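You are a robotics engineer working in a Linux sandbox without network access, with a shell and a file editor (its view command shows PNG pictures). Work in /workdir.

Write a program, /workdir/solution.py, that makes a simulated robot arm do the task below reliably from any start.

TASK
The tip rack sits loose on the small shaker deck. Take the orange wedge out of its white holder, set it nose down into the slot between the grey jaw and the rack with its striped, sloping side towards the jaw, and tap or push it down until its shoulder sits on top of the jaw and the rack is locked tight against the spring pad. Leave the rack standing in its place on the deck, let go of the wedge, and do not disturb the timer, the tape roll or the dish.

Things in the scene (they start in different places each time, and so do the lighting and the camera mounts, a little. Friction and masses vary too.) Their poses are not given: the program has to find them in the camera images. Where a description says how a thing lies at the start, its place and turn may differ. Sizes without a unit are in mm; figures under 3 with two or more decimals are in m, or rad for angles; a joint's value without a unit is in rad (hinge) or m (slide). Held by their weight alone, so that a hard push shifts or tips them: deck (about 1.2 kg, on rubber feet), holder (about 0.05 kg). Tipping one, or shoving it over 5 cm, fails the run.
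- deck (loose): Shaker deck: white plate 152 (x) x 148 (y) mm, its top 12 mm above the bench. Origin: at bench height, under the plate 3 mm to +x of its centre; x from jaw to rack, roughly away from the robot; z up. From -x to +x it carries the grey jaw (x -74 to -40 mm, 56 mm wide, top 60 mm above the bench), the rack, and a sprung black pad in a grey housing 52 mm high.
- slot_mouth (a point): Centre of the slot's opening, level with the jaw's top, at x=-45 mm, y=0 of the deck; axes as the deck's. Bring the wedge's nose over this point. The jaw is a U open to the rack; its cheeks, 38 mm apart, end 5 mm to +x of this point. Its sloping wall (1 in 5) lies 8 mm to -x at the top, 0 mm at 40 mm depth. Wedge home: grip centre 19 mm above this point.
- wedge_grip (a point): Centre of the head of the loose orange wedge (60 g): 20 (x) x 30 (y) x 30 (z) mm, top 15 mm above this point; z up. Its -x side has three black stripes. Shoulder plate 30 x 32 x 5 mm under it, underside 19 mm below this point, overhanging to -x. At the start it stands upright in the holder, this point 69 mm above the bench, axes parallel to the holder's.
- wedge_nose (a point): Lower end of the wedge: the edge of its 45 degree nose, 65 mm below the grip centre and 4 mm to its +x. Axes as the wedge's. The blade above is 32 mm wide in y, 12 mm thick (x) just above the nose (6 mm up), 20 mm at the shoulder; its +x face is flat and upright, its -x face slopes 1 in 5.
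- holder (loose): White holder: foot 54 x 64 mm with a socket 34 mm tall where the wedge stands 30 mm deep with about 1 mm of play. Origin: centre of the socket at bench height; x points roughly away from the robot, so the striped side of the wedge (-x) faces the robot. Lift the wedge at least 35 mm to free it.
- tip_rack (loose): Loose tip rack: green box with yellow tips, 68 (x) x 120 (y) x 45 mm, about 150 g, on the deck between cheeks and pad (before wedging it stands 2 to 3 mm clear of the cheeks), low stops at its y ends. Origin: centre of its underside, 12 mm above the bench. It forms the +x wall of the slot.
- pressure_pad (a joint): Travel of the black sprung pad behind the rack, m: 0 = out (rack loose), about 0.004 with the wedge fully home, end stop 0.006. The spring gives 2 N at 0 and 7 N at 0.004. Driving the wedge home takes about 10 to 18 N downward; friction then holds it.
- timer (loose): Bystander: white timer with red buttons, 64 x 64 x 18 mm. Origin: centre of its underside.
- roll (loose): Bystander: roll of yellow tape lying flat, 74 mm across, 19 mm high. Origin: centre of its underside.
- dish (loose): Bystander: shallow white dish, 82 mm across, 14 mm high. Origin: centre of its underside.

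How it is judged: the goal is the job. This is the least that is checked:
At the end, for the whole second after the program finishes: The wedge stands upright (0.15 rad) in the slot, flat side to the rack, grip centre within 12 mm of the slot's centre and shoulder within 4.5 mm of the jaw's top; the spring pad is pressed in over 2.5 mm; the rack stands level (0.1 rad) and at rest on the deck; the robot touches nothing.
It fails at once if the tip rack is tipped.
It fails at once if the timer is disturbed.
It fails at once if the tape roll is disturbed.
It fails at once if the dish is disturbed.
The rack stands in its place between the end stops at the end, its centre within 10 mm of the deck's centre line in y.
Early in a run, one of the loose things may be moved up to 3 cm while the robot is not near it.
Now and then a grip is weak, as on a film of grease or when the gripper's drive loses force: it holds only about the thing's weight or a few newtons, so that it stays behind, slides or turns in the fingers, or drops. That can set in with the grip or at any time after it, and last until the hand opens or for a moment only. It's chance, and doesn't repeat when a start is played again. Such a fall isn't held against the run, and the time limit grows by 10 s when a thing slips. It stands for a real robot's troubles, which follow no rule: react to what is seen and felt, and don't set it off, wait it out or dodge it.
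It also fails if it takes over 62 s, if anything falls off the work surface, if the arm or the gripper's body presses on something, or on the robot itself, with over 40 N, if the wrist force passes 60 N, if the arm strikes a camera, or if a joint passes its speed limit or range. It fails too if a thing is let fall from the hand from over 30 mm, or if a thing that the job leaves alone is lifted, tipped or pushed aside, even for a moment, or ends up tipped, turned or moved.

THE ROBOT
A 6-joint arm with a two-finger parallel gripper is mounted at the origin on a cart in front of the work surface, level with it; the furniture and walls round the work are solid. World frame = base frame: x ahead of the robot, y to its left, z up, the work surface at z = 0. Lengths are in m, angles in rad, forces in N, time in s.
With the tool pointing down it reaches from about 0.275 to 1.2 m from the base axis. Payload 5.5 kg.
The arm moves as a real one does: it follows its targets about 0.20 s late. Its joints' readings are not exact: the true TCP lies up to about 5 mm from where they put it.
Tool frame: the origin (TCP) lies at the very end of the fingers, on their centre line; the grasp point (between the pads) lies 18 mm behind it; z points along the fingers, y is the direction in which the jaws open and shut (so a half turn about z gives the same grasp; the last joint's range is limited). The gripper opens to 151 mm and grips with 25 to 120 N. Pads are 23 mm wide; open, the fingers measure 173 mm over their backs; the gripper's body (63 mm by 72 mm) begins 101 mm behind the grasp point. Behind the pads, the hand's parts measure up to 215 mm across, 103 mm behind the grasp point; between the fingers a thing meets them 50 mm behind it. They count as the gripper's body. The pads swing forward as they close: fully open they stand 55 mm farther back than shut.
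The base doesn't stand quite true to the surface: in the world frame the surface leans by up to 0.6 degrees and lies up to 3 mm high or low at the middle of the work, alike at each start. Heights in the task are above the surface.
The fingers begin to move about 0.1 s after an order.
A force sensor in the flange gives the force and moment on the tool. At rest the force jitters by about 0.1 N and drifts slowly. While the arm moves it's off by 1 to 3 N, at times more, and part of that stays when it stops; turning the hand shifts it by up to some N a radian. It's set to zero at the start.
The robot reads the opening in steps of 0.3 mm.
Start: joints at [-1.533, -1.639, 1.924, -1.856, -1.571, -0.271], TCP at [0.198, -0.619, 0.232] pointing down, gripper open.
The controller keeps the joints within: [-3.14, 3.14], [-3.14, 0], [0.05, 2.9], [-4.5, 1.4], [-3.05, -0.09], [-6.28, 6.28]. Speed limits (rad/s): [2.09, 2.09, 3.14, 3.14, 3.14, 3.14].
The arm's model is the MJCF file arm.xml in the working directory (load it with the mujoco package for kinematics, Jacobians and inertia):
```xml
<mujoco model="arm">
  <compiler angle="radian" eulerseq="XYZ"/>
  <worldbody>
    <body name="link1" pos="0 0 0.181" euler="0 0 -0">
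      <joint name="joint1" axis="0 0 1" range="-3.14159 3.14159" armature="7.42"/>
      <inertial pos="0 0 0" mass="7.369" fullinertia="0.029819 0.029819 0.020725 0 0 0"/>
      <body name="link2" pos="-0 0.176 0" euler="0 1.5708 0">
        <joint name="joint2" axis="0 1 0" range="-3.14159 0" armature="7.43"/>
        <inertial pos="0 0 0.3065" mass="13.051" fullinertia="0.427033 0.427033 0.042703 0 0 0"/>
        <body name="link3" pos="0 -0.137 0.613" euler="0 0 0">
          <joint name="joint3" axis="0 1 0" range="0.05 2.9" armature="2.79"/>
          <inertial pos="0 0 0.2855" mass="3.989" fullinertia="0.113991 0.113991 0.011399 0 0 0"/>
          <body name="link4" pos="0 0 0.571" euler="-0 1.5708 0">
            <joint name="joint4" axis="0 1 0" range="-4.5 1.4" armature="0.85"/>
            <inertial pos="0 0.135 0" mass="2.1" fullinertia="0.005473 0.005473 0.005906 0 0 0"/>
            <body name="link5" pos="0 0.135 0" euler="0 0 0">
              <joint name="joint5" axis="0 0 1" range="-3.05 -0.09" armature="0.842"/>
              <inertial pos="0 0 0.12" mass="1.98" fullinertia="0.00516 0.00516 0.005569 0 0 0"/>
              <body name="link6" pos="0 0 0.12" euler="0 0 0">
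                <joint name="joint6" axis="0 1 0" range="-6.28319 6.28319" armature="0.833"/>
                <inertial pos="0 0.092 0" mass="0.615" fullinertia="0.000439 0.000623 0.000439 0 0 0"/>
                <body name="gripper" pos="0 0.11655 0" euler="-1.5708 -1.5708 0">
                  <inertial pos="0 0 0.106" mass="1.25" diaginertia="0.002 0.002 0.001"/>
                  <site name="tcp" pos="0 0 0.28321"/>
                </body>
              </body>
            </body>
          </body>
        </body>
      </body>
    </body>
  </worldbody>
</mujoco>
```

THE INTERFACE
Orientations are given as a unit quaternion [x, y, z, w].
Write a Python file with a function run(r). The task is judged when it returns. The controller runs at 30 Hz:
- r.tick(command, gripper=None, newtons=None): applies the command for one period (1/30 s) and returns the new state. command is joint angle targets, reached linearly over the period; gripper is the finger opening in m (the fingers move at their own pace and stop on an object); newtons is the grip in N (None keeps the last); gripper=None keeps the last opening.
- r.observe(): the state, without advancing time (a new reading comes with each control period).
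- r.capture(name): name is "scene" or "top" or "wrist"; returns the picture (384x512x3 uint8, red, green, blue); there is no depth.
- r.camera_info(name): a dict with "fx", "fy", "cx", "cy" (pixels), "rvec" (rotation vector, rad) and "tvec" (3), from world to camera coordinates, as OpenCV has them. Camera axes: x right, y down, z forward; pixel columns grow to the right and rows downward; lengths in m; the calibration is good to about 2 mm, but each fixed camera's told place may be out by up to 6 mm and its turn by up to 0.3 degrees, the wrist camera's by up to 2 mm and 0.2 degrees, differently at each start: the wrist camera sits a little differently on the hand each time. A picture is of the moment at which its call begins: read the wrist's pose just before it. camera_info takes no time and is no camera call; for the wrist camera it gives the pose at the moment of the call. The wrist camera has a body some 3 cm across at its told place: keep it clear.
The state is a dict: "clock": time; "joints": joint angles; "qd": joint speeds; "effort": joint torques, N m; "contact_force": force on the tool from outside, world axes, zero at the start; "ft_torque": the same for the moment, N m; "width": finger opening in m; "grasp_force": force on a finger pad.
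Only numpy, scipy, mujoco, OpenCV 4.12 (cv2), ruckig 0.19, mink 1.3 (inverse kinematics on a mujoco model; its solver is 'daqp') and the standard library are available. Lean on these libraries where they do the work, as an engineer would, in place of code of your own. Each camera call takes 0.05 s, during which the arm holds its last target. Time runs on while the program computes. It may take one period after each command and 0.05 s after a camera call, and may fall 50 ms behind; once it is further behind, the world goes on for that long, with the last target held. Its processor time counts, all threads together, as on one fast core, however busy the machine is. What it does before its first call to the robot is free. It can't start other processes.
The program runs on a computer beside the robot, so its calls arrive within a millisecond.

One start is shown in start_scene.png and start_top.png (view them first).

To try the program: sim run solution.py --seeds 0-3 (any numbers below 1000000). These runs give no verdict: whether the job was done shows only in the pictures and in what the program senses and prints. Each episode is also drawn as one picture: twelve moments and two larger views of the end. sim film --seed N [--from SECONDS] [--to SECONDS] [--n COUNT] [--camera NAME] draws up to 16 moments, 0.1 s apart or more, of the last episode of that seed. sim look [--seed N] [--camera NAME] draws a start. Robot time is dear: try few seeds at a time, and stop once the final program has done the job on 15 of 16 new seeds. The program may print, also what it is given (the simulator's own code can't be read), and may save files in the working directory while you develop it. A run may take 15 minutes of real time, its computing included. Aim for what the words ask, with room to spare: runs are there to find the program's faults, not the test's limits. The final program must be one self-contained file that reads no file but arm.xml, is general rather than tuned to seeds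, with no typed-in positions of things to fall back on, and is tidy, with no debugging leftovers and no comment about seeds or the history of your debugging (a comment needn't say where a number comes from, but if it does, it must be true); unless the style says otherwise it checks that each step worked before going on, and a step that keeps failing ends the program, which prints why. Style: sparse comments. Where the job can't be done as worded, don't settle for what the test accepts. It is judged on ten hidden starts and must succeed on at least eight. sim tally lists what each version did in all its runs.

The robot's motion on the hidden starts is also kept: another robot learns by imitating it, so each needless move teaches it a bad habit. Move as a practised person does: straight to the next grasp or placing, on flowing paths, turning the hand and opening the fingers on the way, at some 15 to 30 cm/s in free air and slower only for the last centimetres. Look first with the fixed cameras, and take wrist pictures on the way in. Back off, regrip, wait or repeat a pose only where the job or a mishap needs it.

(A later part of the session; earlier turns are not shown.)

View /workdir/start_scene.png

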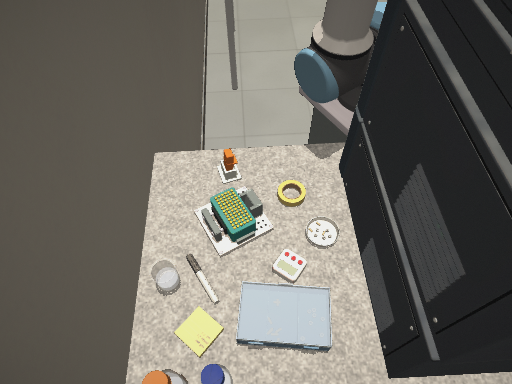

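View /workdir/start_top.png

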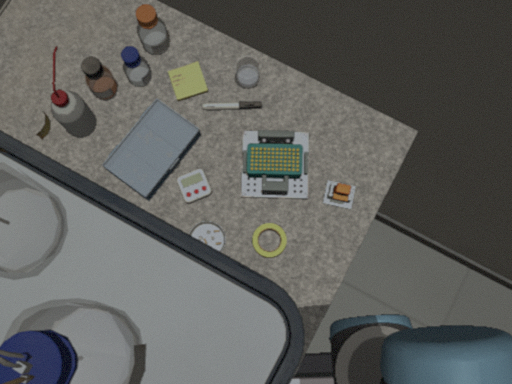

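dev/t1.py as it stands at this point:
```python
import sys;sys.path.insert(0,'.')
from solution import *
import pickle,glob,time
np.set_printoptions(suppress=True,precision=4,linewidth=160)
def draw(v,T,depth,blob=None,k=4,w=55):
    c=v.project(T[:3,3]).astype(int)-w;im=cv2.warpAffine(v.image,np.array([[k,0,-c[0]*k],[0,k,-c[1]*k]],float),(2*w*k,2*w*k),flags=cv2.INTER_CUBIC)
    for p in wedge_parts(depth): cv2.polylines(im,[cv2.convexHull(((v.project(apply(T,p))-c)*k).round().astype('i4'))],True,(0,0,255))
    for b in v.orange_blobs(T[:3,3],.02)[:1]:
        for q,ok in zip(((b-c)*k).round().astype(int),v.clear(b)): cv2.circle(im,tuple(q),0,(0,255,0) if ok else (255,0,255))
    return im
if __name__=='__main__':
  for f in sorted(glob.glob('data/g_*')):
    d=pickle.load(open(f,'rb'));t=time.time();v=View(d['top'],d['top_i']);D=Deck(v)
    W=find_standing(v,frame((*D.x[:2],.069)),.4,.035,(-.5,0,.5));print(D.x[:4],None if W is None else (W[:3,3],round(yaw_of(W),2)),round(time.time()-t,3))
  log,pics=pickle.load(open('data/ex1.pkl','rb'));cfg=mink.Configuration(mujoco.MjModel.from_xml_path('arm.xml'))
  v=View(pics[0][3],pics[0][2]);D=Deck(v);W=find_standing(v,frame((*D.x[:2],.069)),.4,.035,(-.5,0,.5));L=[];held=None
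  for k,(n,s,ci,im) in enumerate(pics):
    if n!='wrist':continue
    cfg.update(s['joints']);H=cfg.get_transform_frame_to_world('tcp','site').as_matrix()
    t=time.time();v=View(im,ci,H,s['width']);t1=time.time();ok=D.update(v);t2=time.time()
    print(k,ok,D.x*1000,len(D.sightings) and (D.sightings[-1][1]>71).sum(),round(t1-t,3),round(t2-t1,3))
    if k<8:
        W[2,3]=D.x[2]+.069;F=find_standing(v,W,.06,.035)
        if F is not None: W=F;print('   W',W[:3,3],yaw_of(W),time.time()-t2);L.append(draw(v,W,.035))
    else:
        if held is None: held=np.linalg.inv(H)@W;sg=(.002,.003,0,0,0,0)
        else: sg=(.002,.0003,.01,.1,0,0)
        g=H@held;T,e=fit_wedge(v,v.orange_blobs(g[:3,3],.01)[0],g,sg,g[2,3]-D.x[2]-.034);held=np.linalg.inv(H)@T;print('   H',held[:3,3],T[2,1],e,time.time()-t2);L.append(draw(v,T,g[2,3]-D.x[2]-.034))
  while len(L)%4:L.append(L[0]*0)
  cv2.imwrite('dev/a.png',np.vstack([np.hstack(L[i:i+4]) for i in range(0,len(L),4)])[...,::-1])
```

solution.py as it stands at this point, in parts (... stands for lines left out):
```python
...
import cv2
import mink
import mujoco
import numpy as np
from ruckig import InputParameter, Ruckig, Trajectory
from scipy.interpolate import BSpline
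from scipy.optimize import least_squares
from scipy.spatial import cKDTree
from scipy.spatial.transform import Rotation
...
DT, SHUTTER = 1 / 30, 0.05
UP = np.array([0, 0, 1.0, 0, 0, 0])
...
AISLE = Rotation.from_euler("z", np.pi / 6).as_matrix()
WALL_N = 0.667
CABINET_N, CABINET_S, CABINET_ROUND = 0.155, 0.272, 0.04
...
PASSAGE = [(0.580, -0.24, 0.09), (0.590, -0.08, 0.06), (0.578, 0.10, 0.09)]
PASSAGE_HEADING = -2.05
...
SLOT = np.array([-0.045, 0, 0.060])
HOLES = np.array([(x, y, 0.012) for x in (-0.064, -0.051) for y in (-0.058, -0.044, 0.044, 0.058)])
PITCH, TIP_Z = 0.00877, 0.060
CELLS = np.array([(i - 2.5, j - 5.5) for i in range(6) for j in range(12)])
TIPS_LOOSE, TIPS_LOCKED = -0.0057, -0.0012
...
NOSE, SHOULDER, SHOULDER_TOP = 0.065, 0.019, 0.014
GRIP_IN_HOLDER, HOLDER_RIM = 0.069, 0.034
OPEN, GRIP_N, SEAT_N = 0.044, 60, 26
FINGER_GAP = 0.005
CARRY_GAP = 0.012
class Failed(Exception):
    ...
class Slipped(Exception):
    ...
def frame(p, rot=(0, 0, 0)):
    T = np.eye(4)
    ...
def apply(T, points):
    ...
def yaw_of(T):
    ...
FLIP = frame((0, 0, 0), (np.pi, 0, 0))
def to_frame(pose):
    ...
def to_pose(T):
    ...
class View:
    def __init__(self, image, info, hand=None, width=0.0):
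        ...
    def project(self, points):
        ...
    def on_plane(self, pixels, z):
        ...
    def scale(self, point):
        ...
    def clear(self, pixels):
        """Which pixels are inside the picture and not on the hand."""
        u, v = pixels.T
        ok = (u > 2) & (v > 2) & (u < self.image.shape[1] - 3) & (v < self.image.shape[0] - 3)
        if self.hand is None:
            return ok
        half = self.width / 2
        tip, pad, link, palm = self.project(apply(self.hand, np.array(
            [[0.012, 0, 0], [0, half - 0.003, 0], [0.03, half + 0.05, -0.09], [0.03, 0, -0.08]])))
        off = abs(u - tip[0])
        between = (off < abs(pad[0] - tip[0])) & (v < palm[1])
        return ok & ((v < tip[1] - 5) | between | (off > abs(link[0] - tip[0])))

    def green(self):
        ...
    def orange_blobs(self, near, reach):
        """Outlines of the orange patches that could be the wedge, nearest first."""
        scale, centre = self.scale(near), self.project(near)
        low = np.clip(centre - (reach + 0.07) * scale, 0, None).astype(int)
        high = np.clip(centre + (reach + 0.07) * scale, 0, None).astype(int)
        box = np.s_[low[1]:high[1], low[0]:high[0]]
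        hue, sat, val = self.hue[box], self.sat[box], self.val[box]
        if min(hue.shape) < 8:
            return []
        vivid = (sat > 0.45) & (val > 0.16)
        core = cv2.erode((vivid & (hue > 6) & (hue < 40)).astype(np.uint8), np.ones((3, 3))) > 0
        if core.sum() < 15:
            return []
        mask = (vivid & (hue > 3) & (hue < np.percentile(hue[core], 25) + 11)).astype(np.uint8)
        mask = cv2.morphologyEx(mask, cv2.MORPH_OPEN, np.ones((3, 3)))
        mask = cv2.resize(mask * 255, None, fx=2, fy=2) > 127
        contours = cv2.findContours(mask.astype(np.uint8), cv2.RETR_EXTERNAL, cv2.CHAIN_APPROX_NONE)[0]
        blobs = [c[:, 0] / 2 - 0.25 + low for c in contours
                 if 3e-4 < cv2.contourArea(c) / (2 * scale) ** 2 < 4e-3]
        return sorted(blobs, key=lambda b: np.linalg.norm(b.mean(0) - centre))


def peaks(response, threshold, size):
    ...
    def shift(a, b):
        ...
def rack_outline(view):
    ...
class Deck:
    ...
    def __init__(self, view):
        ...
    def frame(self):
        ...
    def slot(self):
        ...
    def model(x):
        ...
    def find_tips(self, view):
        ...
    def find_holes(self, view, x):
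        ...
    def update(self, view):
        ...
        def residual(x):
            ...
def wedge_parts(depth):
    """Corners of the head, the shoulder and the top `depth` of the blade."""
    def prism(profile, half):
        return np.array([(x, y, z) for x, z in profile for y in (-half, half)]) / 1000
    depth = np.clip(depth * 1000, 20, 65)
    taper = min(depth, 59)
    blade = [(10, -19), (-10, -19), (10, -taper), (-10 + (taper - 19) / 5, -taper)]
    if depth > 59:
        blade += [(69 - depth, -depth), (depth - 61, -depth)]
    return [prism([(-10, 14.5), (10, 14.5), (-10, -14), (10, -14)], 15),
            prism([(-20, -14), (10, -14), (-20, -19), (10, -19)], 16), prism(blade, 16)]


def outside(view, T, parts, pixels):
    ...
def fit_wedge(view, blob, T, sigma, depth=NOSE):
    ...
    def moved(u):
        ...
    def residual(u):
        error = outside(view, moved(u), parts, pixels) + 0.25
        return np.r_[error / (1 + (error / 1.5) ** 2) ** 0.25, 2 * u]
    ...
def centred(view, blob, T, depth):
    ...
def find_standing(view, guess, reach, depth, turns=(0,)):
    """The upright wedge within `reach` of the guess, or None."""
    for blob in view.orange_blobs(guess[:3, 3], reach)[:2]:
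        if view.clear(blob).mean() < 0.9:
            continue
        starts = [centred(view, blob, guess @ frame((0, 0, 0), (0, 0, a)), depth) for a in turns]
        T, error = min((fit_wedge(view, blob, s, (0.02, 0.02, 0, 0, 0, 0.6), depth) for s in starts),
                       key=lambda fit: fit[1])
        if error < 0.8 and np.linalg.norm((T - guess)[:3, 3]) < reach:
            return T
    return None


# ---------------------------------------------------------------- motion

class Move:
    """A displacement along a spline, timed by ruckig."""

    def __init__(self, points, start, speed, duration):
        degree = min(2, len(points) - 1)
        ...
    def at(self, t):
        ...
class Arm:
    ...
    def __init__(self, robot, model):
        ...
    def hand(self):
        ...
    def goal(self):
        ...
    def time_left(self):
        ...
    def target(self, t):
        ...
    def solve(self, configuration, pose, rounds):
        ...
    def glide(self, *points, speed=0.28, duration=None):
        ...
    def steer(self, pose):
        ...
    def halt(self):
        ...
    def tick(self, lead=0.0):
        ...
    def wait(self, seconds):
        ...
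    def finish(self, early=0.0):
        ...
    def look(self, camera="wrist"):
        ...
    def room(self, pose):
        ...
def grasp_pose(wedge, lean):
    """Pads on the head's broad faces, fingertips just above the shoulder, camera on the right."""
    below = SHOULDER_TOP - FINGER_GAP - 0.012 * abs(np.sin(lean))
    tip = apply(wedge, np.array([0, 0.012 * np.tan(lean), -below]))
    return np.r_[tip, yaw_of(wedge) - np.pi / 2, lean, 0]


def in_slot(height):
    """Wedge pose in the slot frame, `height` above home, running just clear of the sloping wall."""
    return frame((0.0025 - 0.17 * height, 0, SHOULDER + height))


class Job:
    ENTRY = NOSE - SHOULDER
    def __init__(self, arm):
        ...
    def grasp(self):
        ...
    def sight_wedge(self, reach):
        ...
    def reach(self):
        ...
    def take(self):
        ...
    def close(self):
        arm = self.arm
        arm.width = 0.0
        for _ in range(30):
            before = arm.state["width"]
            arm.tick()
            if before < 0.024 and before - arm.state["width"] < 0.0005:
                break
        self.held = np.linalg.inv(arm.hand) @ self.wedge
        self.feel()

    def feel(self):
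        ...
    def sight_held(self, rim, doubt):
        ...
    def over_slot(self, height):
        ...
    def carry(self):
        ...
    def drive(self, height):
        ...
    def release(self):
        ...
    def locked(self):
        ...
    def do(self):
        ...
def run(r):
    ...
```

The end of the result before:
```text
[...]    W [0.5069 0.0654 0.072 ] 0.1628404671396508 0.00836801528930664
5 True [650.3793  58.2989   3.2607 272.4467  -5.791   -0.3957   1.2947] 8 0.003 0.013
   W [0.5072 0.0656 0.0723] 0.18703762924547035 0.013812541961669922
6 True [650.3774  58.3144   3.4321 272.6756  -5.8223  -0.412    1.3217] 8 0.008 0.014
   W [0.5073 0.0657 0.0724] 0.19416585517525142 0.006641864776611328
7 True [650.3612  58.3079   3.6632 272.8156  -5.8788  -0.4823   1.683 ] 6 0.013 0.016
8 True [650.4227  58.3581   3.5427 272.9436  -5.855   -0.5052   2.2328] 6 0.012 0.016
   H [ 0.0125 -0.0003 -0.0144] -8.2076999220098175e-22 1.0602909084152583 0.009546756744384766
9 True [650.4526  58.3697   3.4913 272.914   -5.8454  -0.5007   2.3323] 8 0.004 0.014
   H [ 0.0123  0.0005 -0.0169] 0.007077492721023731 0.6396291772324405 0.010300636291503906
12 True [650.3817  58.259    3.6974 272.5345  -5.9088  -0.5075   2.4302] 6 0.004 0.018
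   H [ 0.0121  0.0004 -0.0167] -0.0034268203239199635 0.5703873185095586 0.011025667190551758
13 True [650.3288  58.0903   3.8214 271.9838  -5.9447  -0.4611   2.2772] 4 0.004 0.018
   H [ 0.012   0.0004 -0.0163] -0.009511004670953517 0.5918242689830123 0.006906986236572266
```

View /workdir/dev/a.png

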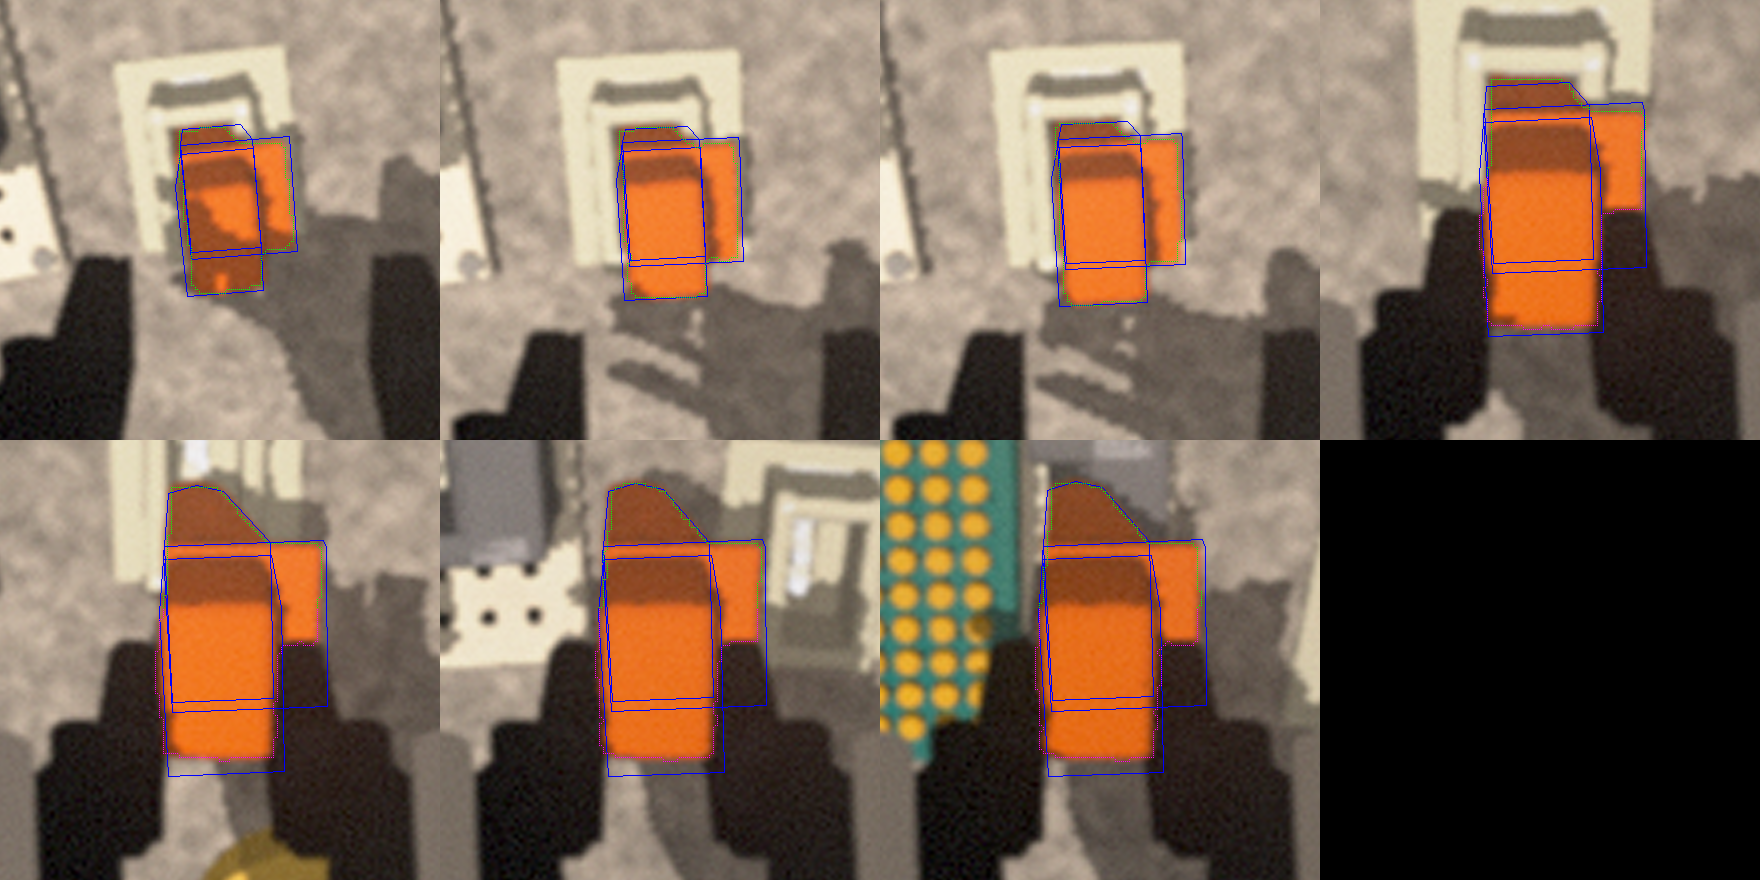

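```bash
cd /workdir; cat > dev/t2.py <<'E'
import sys;sys.path.insert(0,'.');sys.path.insert(0,'dev')
from t1 import *
L=[]
for f in sorted(glob.glob('data/g_*')):
    d=pickle.load(open(f,'rb'));v=View(d['top'],d['top_i']);D=Deck(v);g=frame((*D.x[:2],.069))
    B=v.orange_blobs(g[:3,3],.4);print([(b.mean(0).round(),round(fit_wedge(v,b,centred(v,b,g,.035),(.02,.02,0,0,0,.6),.035)[1],2),int(v.hue[int(b.mean(0)[1]),int(b.mean(0)[0])]),v.sat[int(b.mean(0)[1]),int(b.mean(0)[0])].round(2)) for b in B])
    w=View(d['wrist'],d['wrist_i']);print('   wrist white',np.median(d['wrist'][50:150,300:450].reshape(-1,3),0),'green',np.median(v.hue[v.green()]))
log,pics=pickle.load(open('data/ex1.pkl','rb'));cfg=mink.Configuration(mujoco.MjModel.from_xml_path('arm.xml'))
n,s,ci,im=pics[13];cfg.update(s['joints']);H=cfg.get_transform_frame_to_world('tcp','site').as_matrix();v=View(im,ci,H,s['width'])
print(v.project(apply(H,np.array([[.012,0,0],[.008,0,0],[0,0,0],[.03,0,-.08],[.015,0,-.068],[0,0,-.068],[.03,.06,-.09]]))))
print(v.hue[170:225:3,250].round(),v.hue[130:200:2,200].round())
E
python dev/t2.py
```

```text
[(array([315., 198.]), np.float64(0.71), 20, np.float32(0.62)), (array([138.,   6.]), np.float64(0.6), 23, np.float32(0.55))]
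   wrist white [179. 159. 136.] green 181.17564
[(array([338., 239.]), np.float64(0.61), 20, np.float32(0.61)), (array([153.,  15.]), np.float64(0.97), 23, np.float32(0.55))]
   wrist white [152. 142. 127.] green 182.82556
[(array([299., 199.]), np.float64(0.64), 23, np.float32(0.65)), (array([144.,  13.]), np.float64(0.89), 21, np.float32(0.56))]
   wrist white [173. 158. 139.] green 181.39423
[(array([307., 203.]), np.float64(0.71), 20, np.float32(0.62)), (array([148.,  12.]), np.float64(0.83), 23, np.float32(0.57))]
   wrist white [181. 167. 147.] green 182.40862
[(array([143.,  22.]), np.float64(0.73), 25, np.float32(0.52))]
   wrist white [187. 184. 179.] green 180.2799
[(array([316., 188.]), np.float64(1.56), 35, np.float32(0.56)), (array([131.,  29.]), np.float64(0.81), 24, np.float32(0.53))]
   wrist white [167. 162. 158.] green 181.27272
[(array([149.,   8.]), np.float64(0.84), 23, np.float32(0.54))]
   wrist white [154. 147. 139.] green 180.6034
[(array([283., 234.]), np.float64(0.86), 31, np.float32(0.58)), (array([132.,   7.]), np.float64(0.73), 23, np.float32(0.57))]
   wrist white [165. 157. 147.] green 182.45535
[(array([343., 227.]), np.float64(1.03), 21, np.float32(0.71)), (array([170.,   9.]), np.float64(0.65), 22, np.float32(0.55))]
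   wrist white [167. 161. 153.] green 180.04153
[(array([129.,  28.]), np.float64(0.73), 24, np.float32(0.48))]
   wrist white [177. 173. 166.] green 180.72408
[(array([269., 201.]), np.float64(1.12), 20, np.float32(0.59)), (array([119.,  28.]), np.float64(0.93), 23, np.float32(0.57))]
   wrist white [162. 146. 124.] green 182.22865
[(array([274., 273.]), np.float64(0.66), 20, np.float32(0.66)), (array([152.,  19.]), np.float64(0.98), 23, np.float32(0.57))]
   wrist white [186. 168. 150.] green 181.70944
[[262.3173 189.0582]
 [262.2842 193.9115]
 [262.2193 203.4459]
 [264.9851 212.5424]
 [264.2291 227.6885]
 [264.006  250.8591]
 [391.6707 221.5987]]
[ 23.  23.  25.  24.  24.  24.  24.  25.  25.  27.  26.  26.  25.  22.  29.  26.  26.  21. 154.] [138.  91.  44.  46.  49. 179.  74.  46.  45. 104. 180.  73.  58.  67. 181. 182.  87.  76. 175. 185. 179. 140. 173. 184. 183. 152. 167. 182. 178.  64.  62.
 171. 178.  44.  45.]
```

```bash
cd /workdir; python - <<'E'
s=open('solution.py').read()
a=s.index('        vivid = (sat > 0.45)');b=s.index('def peaks')
s=s[:a]+'''        vivid = (sat > 0.42) & (val > 0.16) & (hue > 3)
        size = int(np.clip(0.009 * scale, 3, 13))
        cores = cv2.erode((vivid & (hue < 42)).astype(np.uint8), np.ones((size, size)))
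        count, labels = cv2.connectedComponents(cores)
        blobs = []
        for core in (labels == label for label in range(1, count)):
            # Bright light shifts the orange towards the yellow of the tips and the tape.
            mask = vivid & (hue < np.clip(np.percentile(hue[core], 80) + 6, 34, 45))
            mask = cv2.morphologyEx(mask.astype(np.uint8) * 255, cv2.MORPH_OPEN, np.ones((3, 3)))
            mask = (cv2.resize(mask, None, fx=2, fy=2) > 127).astype(np.uint8)
            inside = 2.0 * np.argwhere(core)[0, ::-1]
            for c in cv2.findContours(mask, cv2.RETR_EXTERNAL, cv2.CHAIN_APPROX_NONE)[0]:
                area = cv2.contourArea(c) / (2 * scale) ** 2
                if 3e-4 < area < 4e-3 and cv2.pointPolygonTest(c, inside, False) >= 0:
                    blobs.append(c[:, 0] / 2 - 0.25 + low)
        return sorted(blobs, key=lambda b: np.linalg.norm(b.mean(0) - centre))


'''+s[b:]
s=s.replace("[[0.012, 0, 0], [0, half - 0.003, 0], [0.03, half + 0.05, -0.09], [0.03, 0, -0.08]]","[[0.008, 0, 0], [0, half - 0.002, 0], [0.03, half + 0.04, -0.09], [0, 0, -0.11]]").replace("tip[1] - 5","tip[1] - 4")
s=s.replace('''    return [prism([(-10, 14.5), (10, 14.5), (-10, -14), (10, -14)], 15),
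            prism([(-20, -14), (10, -14), (-20, -19), (10, -19)], 16), prism(blade, 16)]''','''    signs = np.mgrid[-1:2:2, -1:2:2, -1:2:2].reshape(3, -1).T
    head = np.vstack([signs * (np.array([10, 15, 15]) - 1.5 * (1 - axis)) for axis in np.eye(3)]) / 1000
    return [head, prism([(-20, -14), (10, -14), (-20, -19), (10, -19)], 16), prism(blade, 16)]''')
s=s.replace("pixels) + 0.25","pixels) + 0.5")
s=s.replace('''        self.held = np.linalg.inv(arm.hand) @ self.wedge
''','''        self.held = squared(np.linalg.inv(arm.hand) @ self.wedge)
''').replace('''def in_slot(''','''def squared(held):
    """The wedge's pose in the hand once the pads have turned it flat and centred it."""
    R = held[:3, :3]
    axis = abs(R[1]).argmax()
    turn = np.cross(R[:, axis], [0, np.sign(R[1, axis]), 0])
    return frame(held[:3, 3] * (1, 0, 1), turn) @ frame((0, 0, 0), cv2.Rodrigues(R)[0].ravel())


def in_slot(''')
s=s.replace("if error < 0.8 and","if error < 0.9 and")
open('solution.py','w').write(s)
E
sed -i 's/held=np.linalg.inv(H)@W;/held=squared(np.linalg.inv(H)@W);/' dev/t1.py; python dev/t1.py; python dev/t2.py | grep array
```

View /workdir/dev/a.png

```text
[0.6359 0.0633 0.     0.2628] (array([0.4998, 0.0763, 0.069 ]), np.float64(0.25)) 0.063
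[ 0.6455  0.026   0.     -0.3029] (array([0.4476, 0.0446, 0.069 ]), np.float64(-0.49)) 0.065
[ 0.6401  0.0726  0.     -0.2661] (array([0.5148, 0.1105, 0.069 ]), np.float64(-0.27)) 0.048
[0.6385 0.0641 0.     0.0492] (array([0.5044, 0.0942, 0.069 ]), np.float64(-0.0)) 0.042
[ 0.6202  0.2109  0.     -0.1394] (array([0.4506, 0.1698, 0.069 ]), np.float64(-0.1)) 0.043
[ 0.5725  0.1975  0.     -0.2636] (array([0.548 , 0.0677, 0.069 ]), np.float64(0.01)) 0.05
[ 0.6186  0.0005  0.     -0.0821] (array([0.4748, 0.1536, 0.069 ]), np.float64(-0.71)) 0.038
[ 0.583   0.0679  0.     -0.1514] (array([0.4379, 0.1254, 0.069 ]), np.float64(-0.15)) 0.046
[0.6456 0.084  0.     0.1768] (array([0.4845, 0.0245, 0.069 ]), np.float64(-0.53)) 0.05
[0.6012 0.1724 0.     0.1699] None 0.062
[ 0.6291  0.1063  0.     -0.2262] (array([0.5124, 0.1563, 0.069 ]), np.float64(-0.1)) 0.036
[ 0.5848  0.1833  0.     -0.2883] (array([0.3771, 0.1662, 0.069 ]), np.float64(0.18)) 0.045
2 False [636.0235  62.9768   0.     262.843   -5.7      0.       0.    ] 0 0.002 0.0
3 False [636.0235  62.9768   0.     262.843   -5.7      0.       0.    ] 0 0.002 0.001
   W [0.5068 0.0669 0.069 ] 0.1873880585729206 0.008373737335205078
4 True [650.294   58.3038   3.0218 273.5584  -5.7473  -0.447    1.322 ] 7 0.004 0.014
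   W [0.5068 0.0657 0.072 ] 0.20837339541855962 0.008334875106811523
5 True [650.377   58.3272   3.1784 272.8231  -5.7761  -0.4121   1.4735] 8 0.003 0.011
   W [0.5071 0.066  0.0722] 0.20062524672570853 0.007779598236083984
6 True [650.3798  58.3326   3.3673 272.9175  -5.8103  -0.4223   1.4101] 8 0.014 0.014
   W [0.5072 0.0661 0.0724] 0.20457201458573693 0.006318807601928711
7 True [650.3553  58.3167   3.6416 273.0279  -5.8718  -0.4914   1.6907] 6 0.014 0.014
8 True [650.4239  58.3588   3.538  272.9465  -5.8545  -0.5055   2.2651] 6 0.011 0.013
   H [ 0.0127 -0.0003 -0.0144] 1.3817280912719887e-05 0.667950870853218 0.0056612491607666016
9 True [650.4535  58.3702   3.488  272.9158  -5.8448  -0.5008   2.3491] 8 0.004 0.012
   H [ 0.0127 -0.0001 -0.0143] 0.015551308741729096 0.42422470341747015 0.00775146484375
12 True [650.3767  58.2551   3.6672 272.7964  -5.8887  -0.5047   2.2228] 8 0.005 0.015
   H [ 0.0126 -0.0003 -0.0145] 0.008152262018414623 0.39389949792737283 0.008682966232299805
13 True [650.3288  58.0798   3.7762 272.1948  -5.9264  -0.4601   2.0865] 4 0.002 0.016
   H [ 0.0125 -0.0003 -0.0145] 0.0042187141322697855 0.38509882396143225 0.006844043731689453
[(array([315., 198.]), np.float64(0.43), 22, np.float32(0.65)), (array([138.,   6.]), np.float64(0.77), 23, np.float32(0.55))]
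[(array([338., 239.]), np.float64(0.35), 20, np.float32(0.61)), (array([153.,  15.]), np.float64(1.21), 23, np.float32(0.55))]
[(array([299., 199.]), np.float64(0.41), 21, np.float32(0.63)), (array([144.,  13.]), np.float64(1.13), 21, np.float32(0.56))]
[(array([307., 203.]), np.float64(0.44), 20, np.float32(0.62)), (array([148.,  12.]), np.float64(1.07), 23, np.float32(0.57))]
[(array([272., 232.]), np.float64(0.45), 33, np.float32(0.56)), (array([143.,  22.]), np.float64(0.96), 24, np.float32(0.51))]
[(array([316., 189.]), np.float64(0.57), 35, np.float32(0.56)), (array([131.,  29.]), np.float64(1.13), 25, np.float32(0.55))]
[(array([273., 215.]), np.float64(0.72), 35, np.float32(0.51)), (array([149.,   8.]), np.float64(0.79), 23, np.float32(0.54))]
[(array([283., 234.]), np.float64(0.51), 31, np.float32(0.58)), (array([132.,   7.]), np.float64(0.84), 23, np.float32(0.57))]
[(array([344., 224.]), np.float64(0.43), 23, np.float32(0.66)), (array([170.,   9.]), np.float64(0.81), 22, np.float32(0.55))]
[(array([293., 229.]), np.float64(1.51), 40, np.float32(0.52)), (array([293., 229.]), np.float64(1.51), 40, np.float32(0.52)), (array([293., 230.]), np.float64(0.44), 42, np.float32(0.51)), (array([129.,  28.]), np.float64(1.02), 24, np.float32(0.48))]
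[(array([269., 200.]), np.float64(0.71), 19, np.float32(0.57)), (array([119.,  28.]), np.float64(1.18), 23, np.float32(0.57))]
[(array([274., 274.]), np.float64(0.36), 20, np.float32(0.66)), (array([152.,  19.]), np.float64(1.18), 23, np.float32(0.57))]
```

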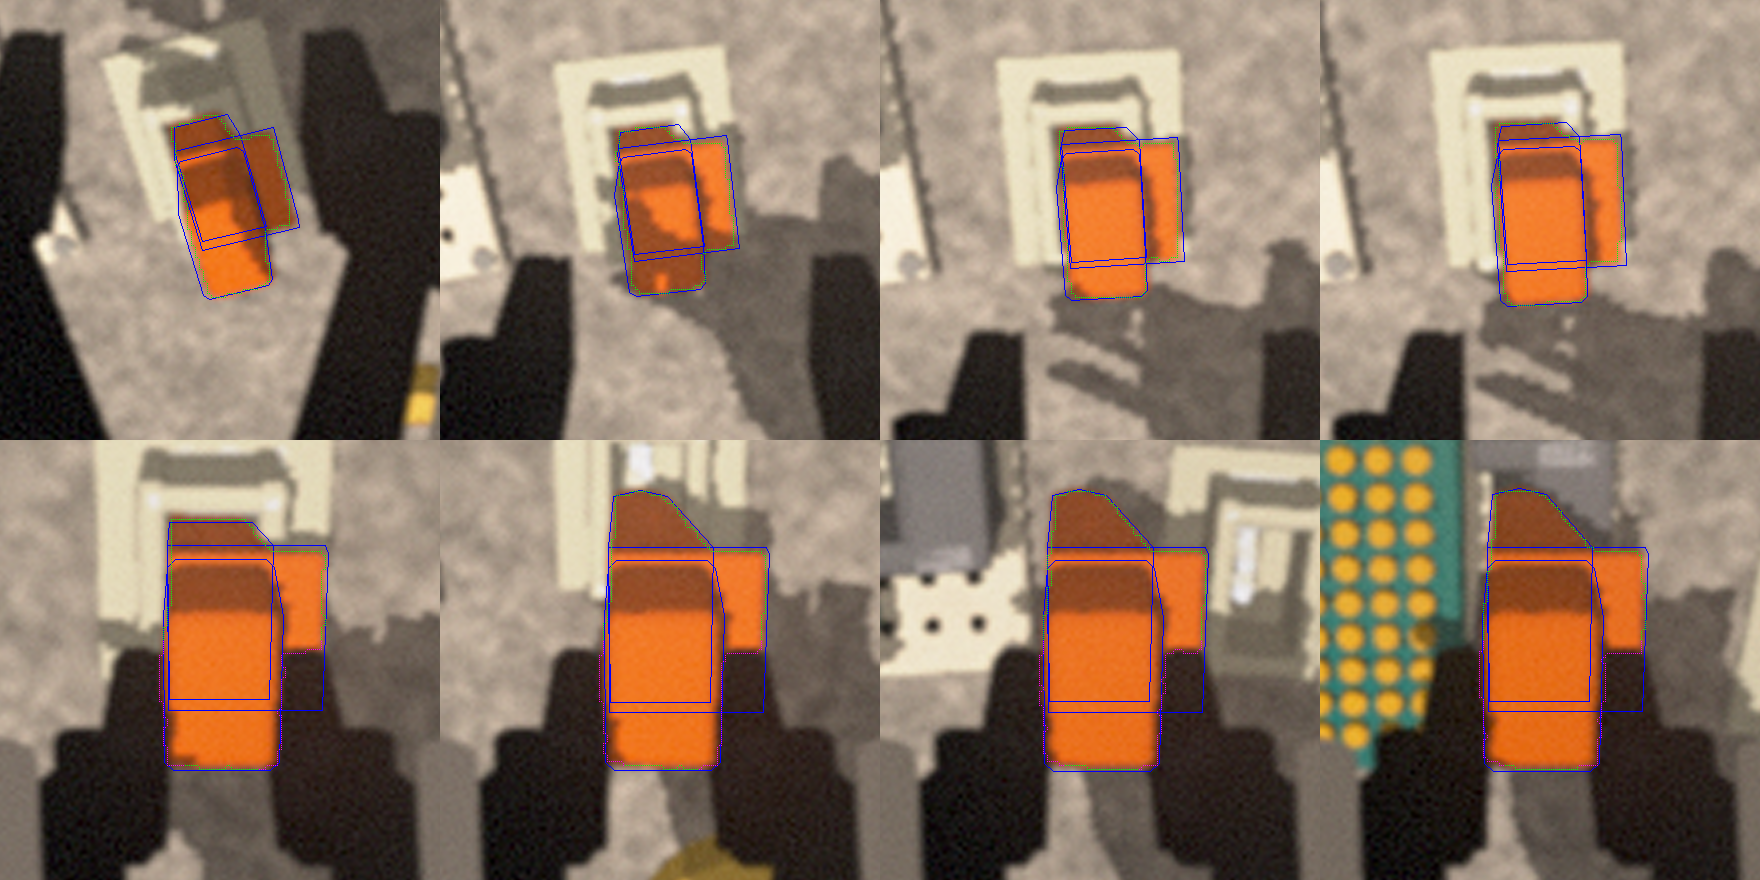

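```bash
cd /workdir; python - <<'E'
s=open('solution.py').read()
s=s.replace("(vivid & (hue < 42))","(vivid & (hue < 47))")
s=s.replace('''            mask = vivid & (hue < np.clip(np.percentile(hue[core], 80) + 6, 34, 45))
''','''            lit = (hue < np.percentile(hue[core], 80) + 6) & (val > 0.7 * np.percentile(val[core], 80))
            mask = vivid & ((hue < 35) | lit)
''').replace("3e-4 < area < 4e-3","3e-4 < area < 3.3e-3")
a=s.index('    for blob in view.orange_blobs(guess[:3, 3], reach)[:2]');b=s.index('# ---------------------------------------------------------------- motion')
s=s[:a]+'''    fits = []
    for blob in view.orange_blobs(guess[:3, 3], reach):
        starts = [centred(view, blob, guess @ frame((0, 0, 0), (0, 0, a)), depth) for a in turns]
        if view.clear(blob).mean() > 0.9 and np.linalg.norm((starts[0] - guess)[:3, 3]) < reach:
            fits += [fit_wedge(view, blob, s, (0.02, 0.02, 0, 0, 0, 0.6), depth) for s in starts]
    T, error = min(fits, key=lambda fit: fit[1], default=(None, np.inf))
    return T if error < 0.9 else None


'''+s[b:]
open('solution.py','w').write(s)
E
cat > dev/t2.py <<'E'
import sys;sys.path.insert(0,'.');sys.path.insert(0,'dev')
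from t1 import *
L=[]
for f in sorted(glob.glob('data/g_*')):
    d=pickle.load(open(f,'rb'));v=View(d['top'],d['top_i']);D=Deck(v);g=frame((*D.x[:2],.069));t=time.time()
    W=find_standing(v,g,.35,.035,(-.6,0,.6));s=View(d['scene'],d['scene_i']);g=frame(W[:3,3])
    b=s.orange_blobs(g[:3,3],.04)[0];F=[fit_wedge(s,b,centred(s,b,g@frame((0,0,0),(0,0,a)),.035),(.02,.02,0,0,0,.6),.035) for a in(-.6,0,.6)]
    print(W[:2,3],round(yaw_of(W),2),[(round(float(yaw_of(T)),2),round(float(e),2)) for T,e in F],F[1][0][:2,3],time.time()-t)
    T=min(F,key=lambda f:f[1])[0];L.append(np.vstack([draw(v,W,.035,k=7,w=22),draw(s,T,.035,k=7,w=22)]))
cv2.imwrite('dev/a.png',np.vstack([np.hstack(L[i:i+6]) for i in range(0,len(L),6)])[...,::-1])
E
python dev/t2.py
```

View /workdir/dev/a.png

```text
[0.4998 0.0763] 0.25 [(-0.89, 0.75), (0.29, 0.38), (0.35, 0.38)] [0.5128 0.0734] 0.12065577507019043
[0.4476 0.0446] -0.49 [(-0.66, 0.36), (-0.55, 0.4), (0.93, 0.83)] [0.4389 0.0444] 0.10658884048461914
[0.5148 0.1105] -0.27 [(-0.6, 0.7), (-0.29, 0.42), (-0.29, 0.42)] [0.5135 0.1204] 0.11553049087524414
[0.5044 0.0942] -0.0 [(-0.97, 0.7), (0.05, 0.44), (0.09, 0.44)] [0.5091 0.1009] 0.09026288986206055
[0.4506 0.1697] -0.13 [(-0.03, 0.42), (-0.02, 0.42), (0.02, 0.42)] [0.4583 0.1684] 0.09485816955566406
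[0.548  0.0677] 0.01 [(-0.68, 0.62), (-0.05, 0.51), (-0.02, 0.51)] [0.555  0.0628] 0.09284853935241699
[0.4748 0.1536] -0.72 [(-0.28, 0.86), (0.67, 0.43), (0.68, 0.43)] [0.4788 0.1614] 0.08445096015930176
[0.4379 0.1254] -0.15 [(-0.19, 0.43), (-0.17, 0.43), (-0.15, 0.43)] [0.4359 0.13  ] 0.11040568351745605
[0.4845 0.0244] -0.54 [(-0.62, 0.4), (-0.61, 0.4), (1.02, 0.92)] [0.477  0.0281] 0.08995962142944336
[0.4533 0.1228] -0.1 [(-0.21, 0.44), (-0.15, 0.43), (-0.14, 0.43)] [0.4599 0.1264] 0.09290504455566406
[0.5124 0.1563] -0.1 [(-0.93, 0.65), (-0.17, 0.38), (-0.17, 0.38)] [0.5153 0.1609] 0.10865592956542969
[0.3771 0.1662] 0.18 [(0.17, 0.46), (0.21, 0.45), (0.23, 0.45)] [0.3823 0.1653] 0.10095596313476562
```

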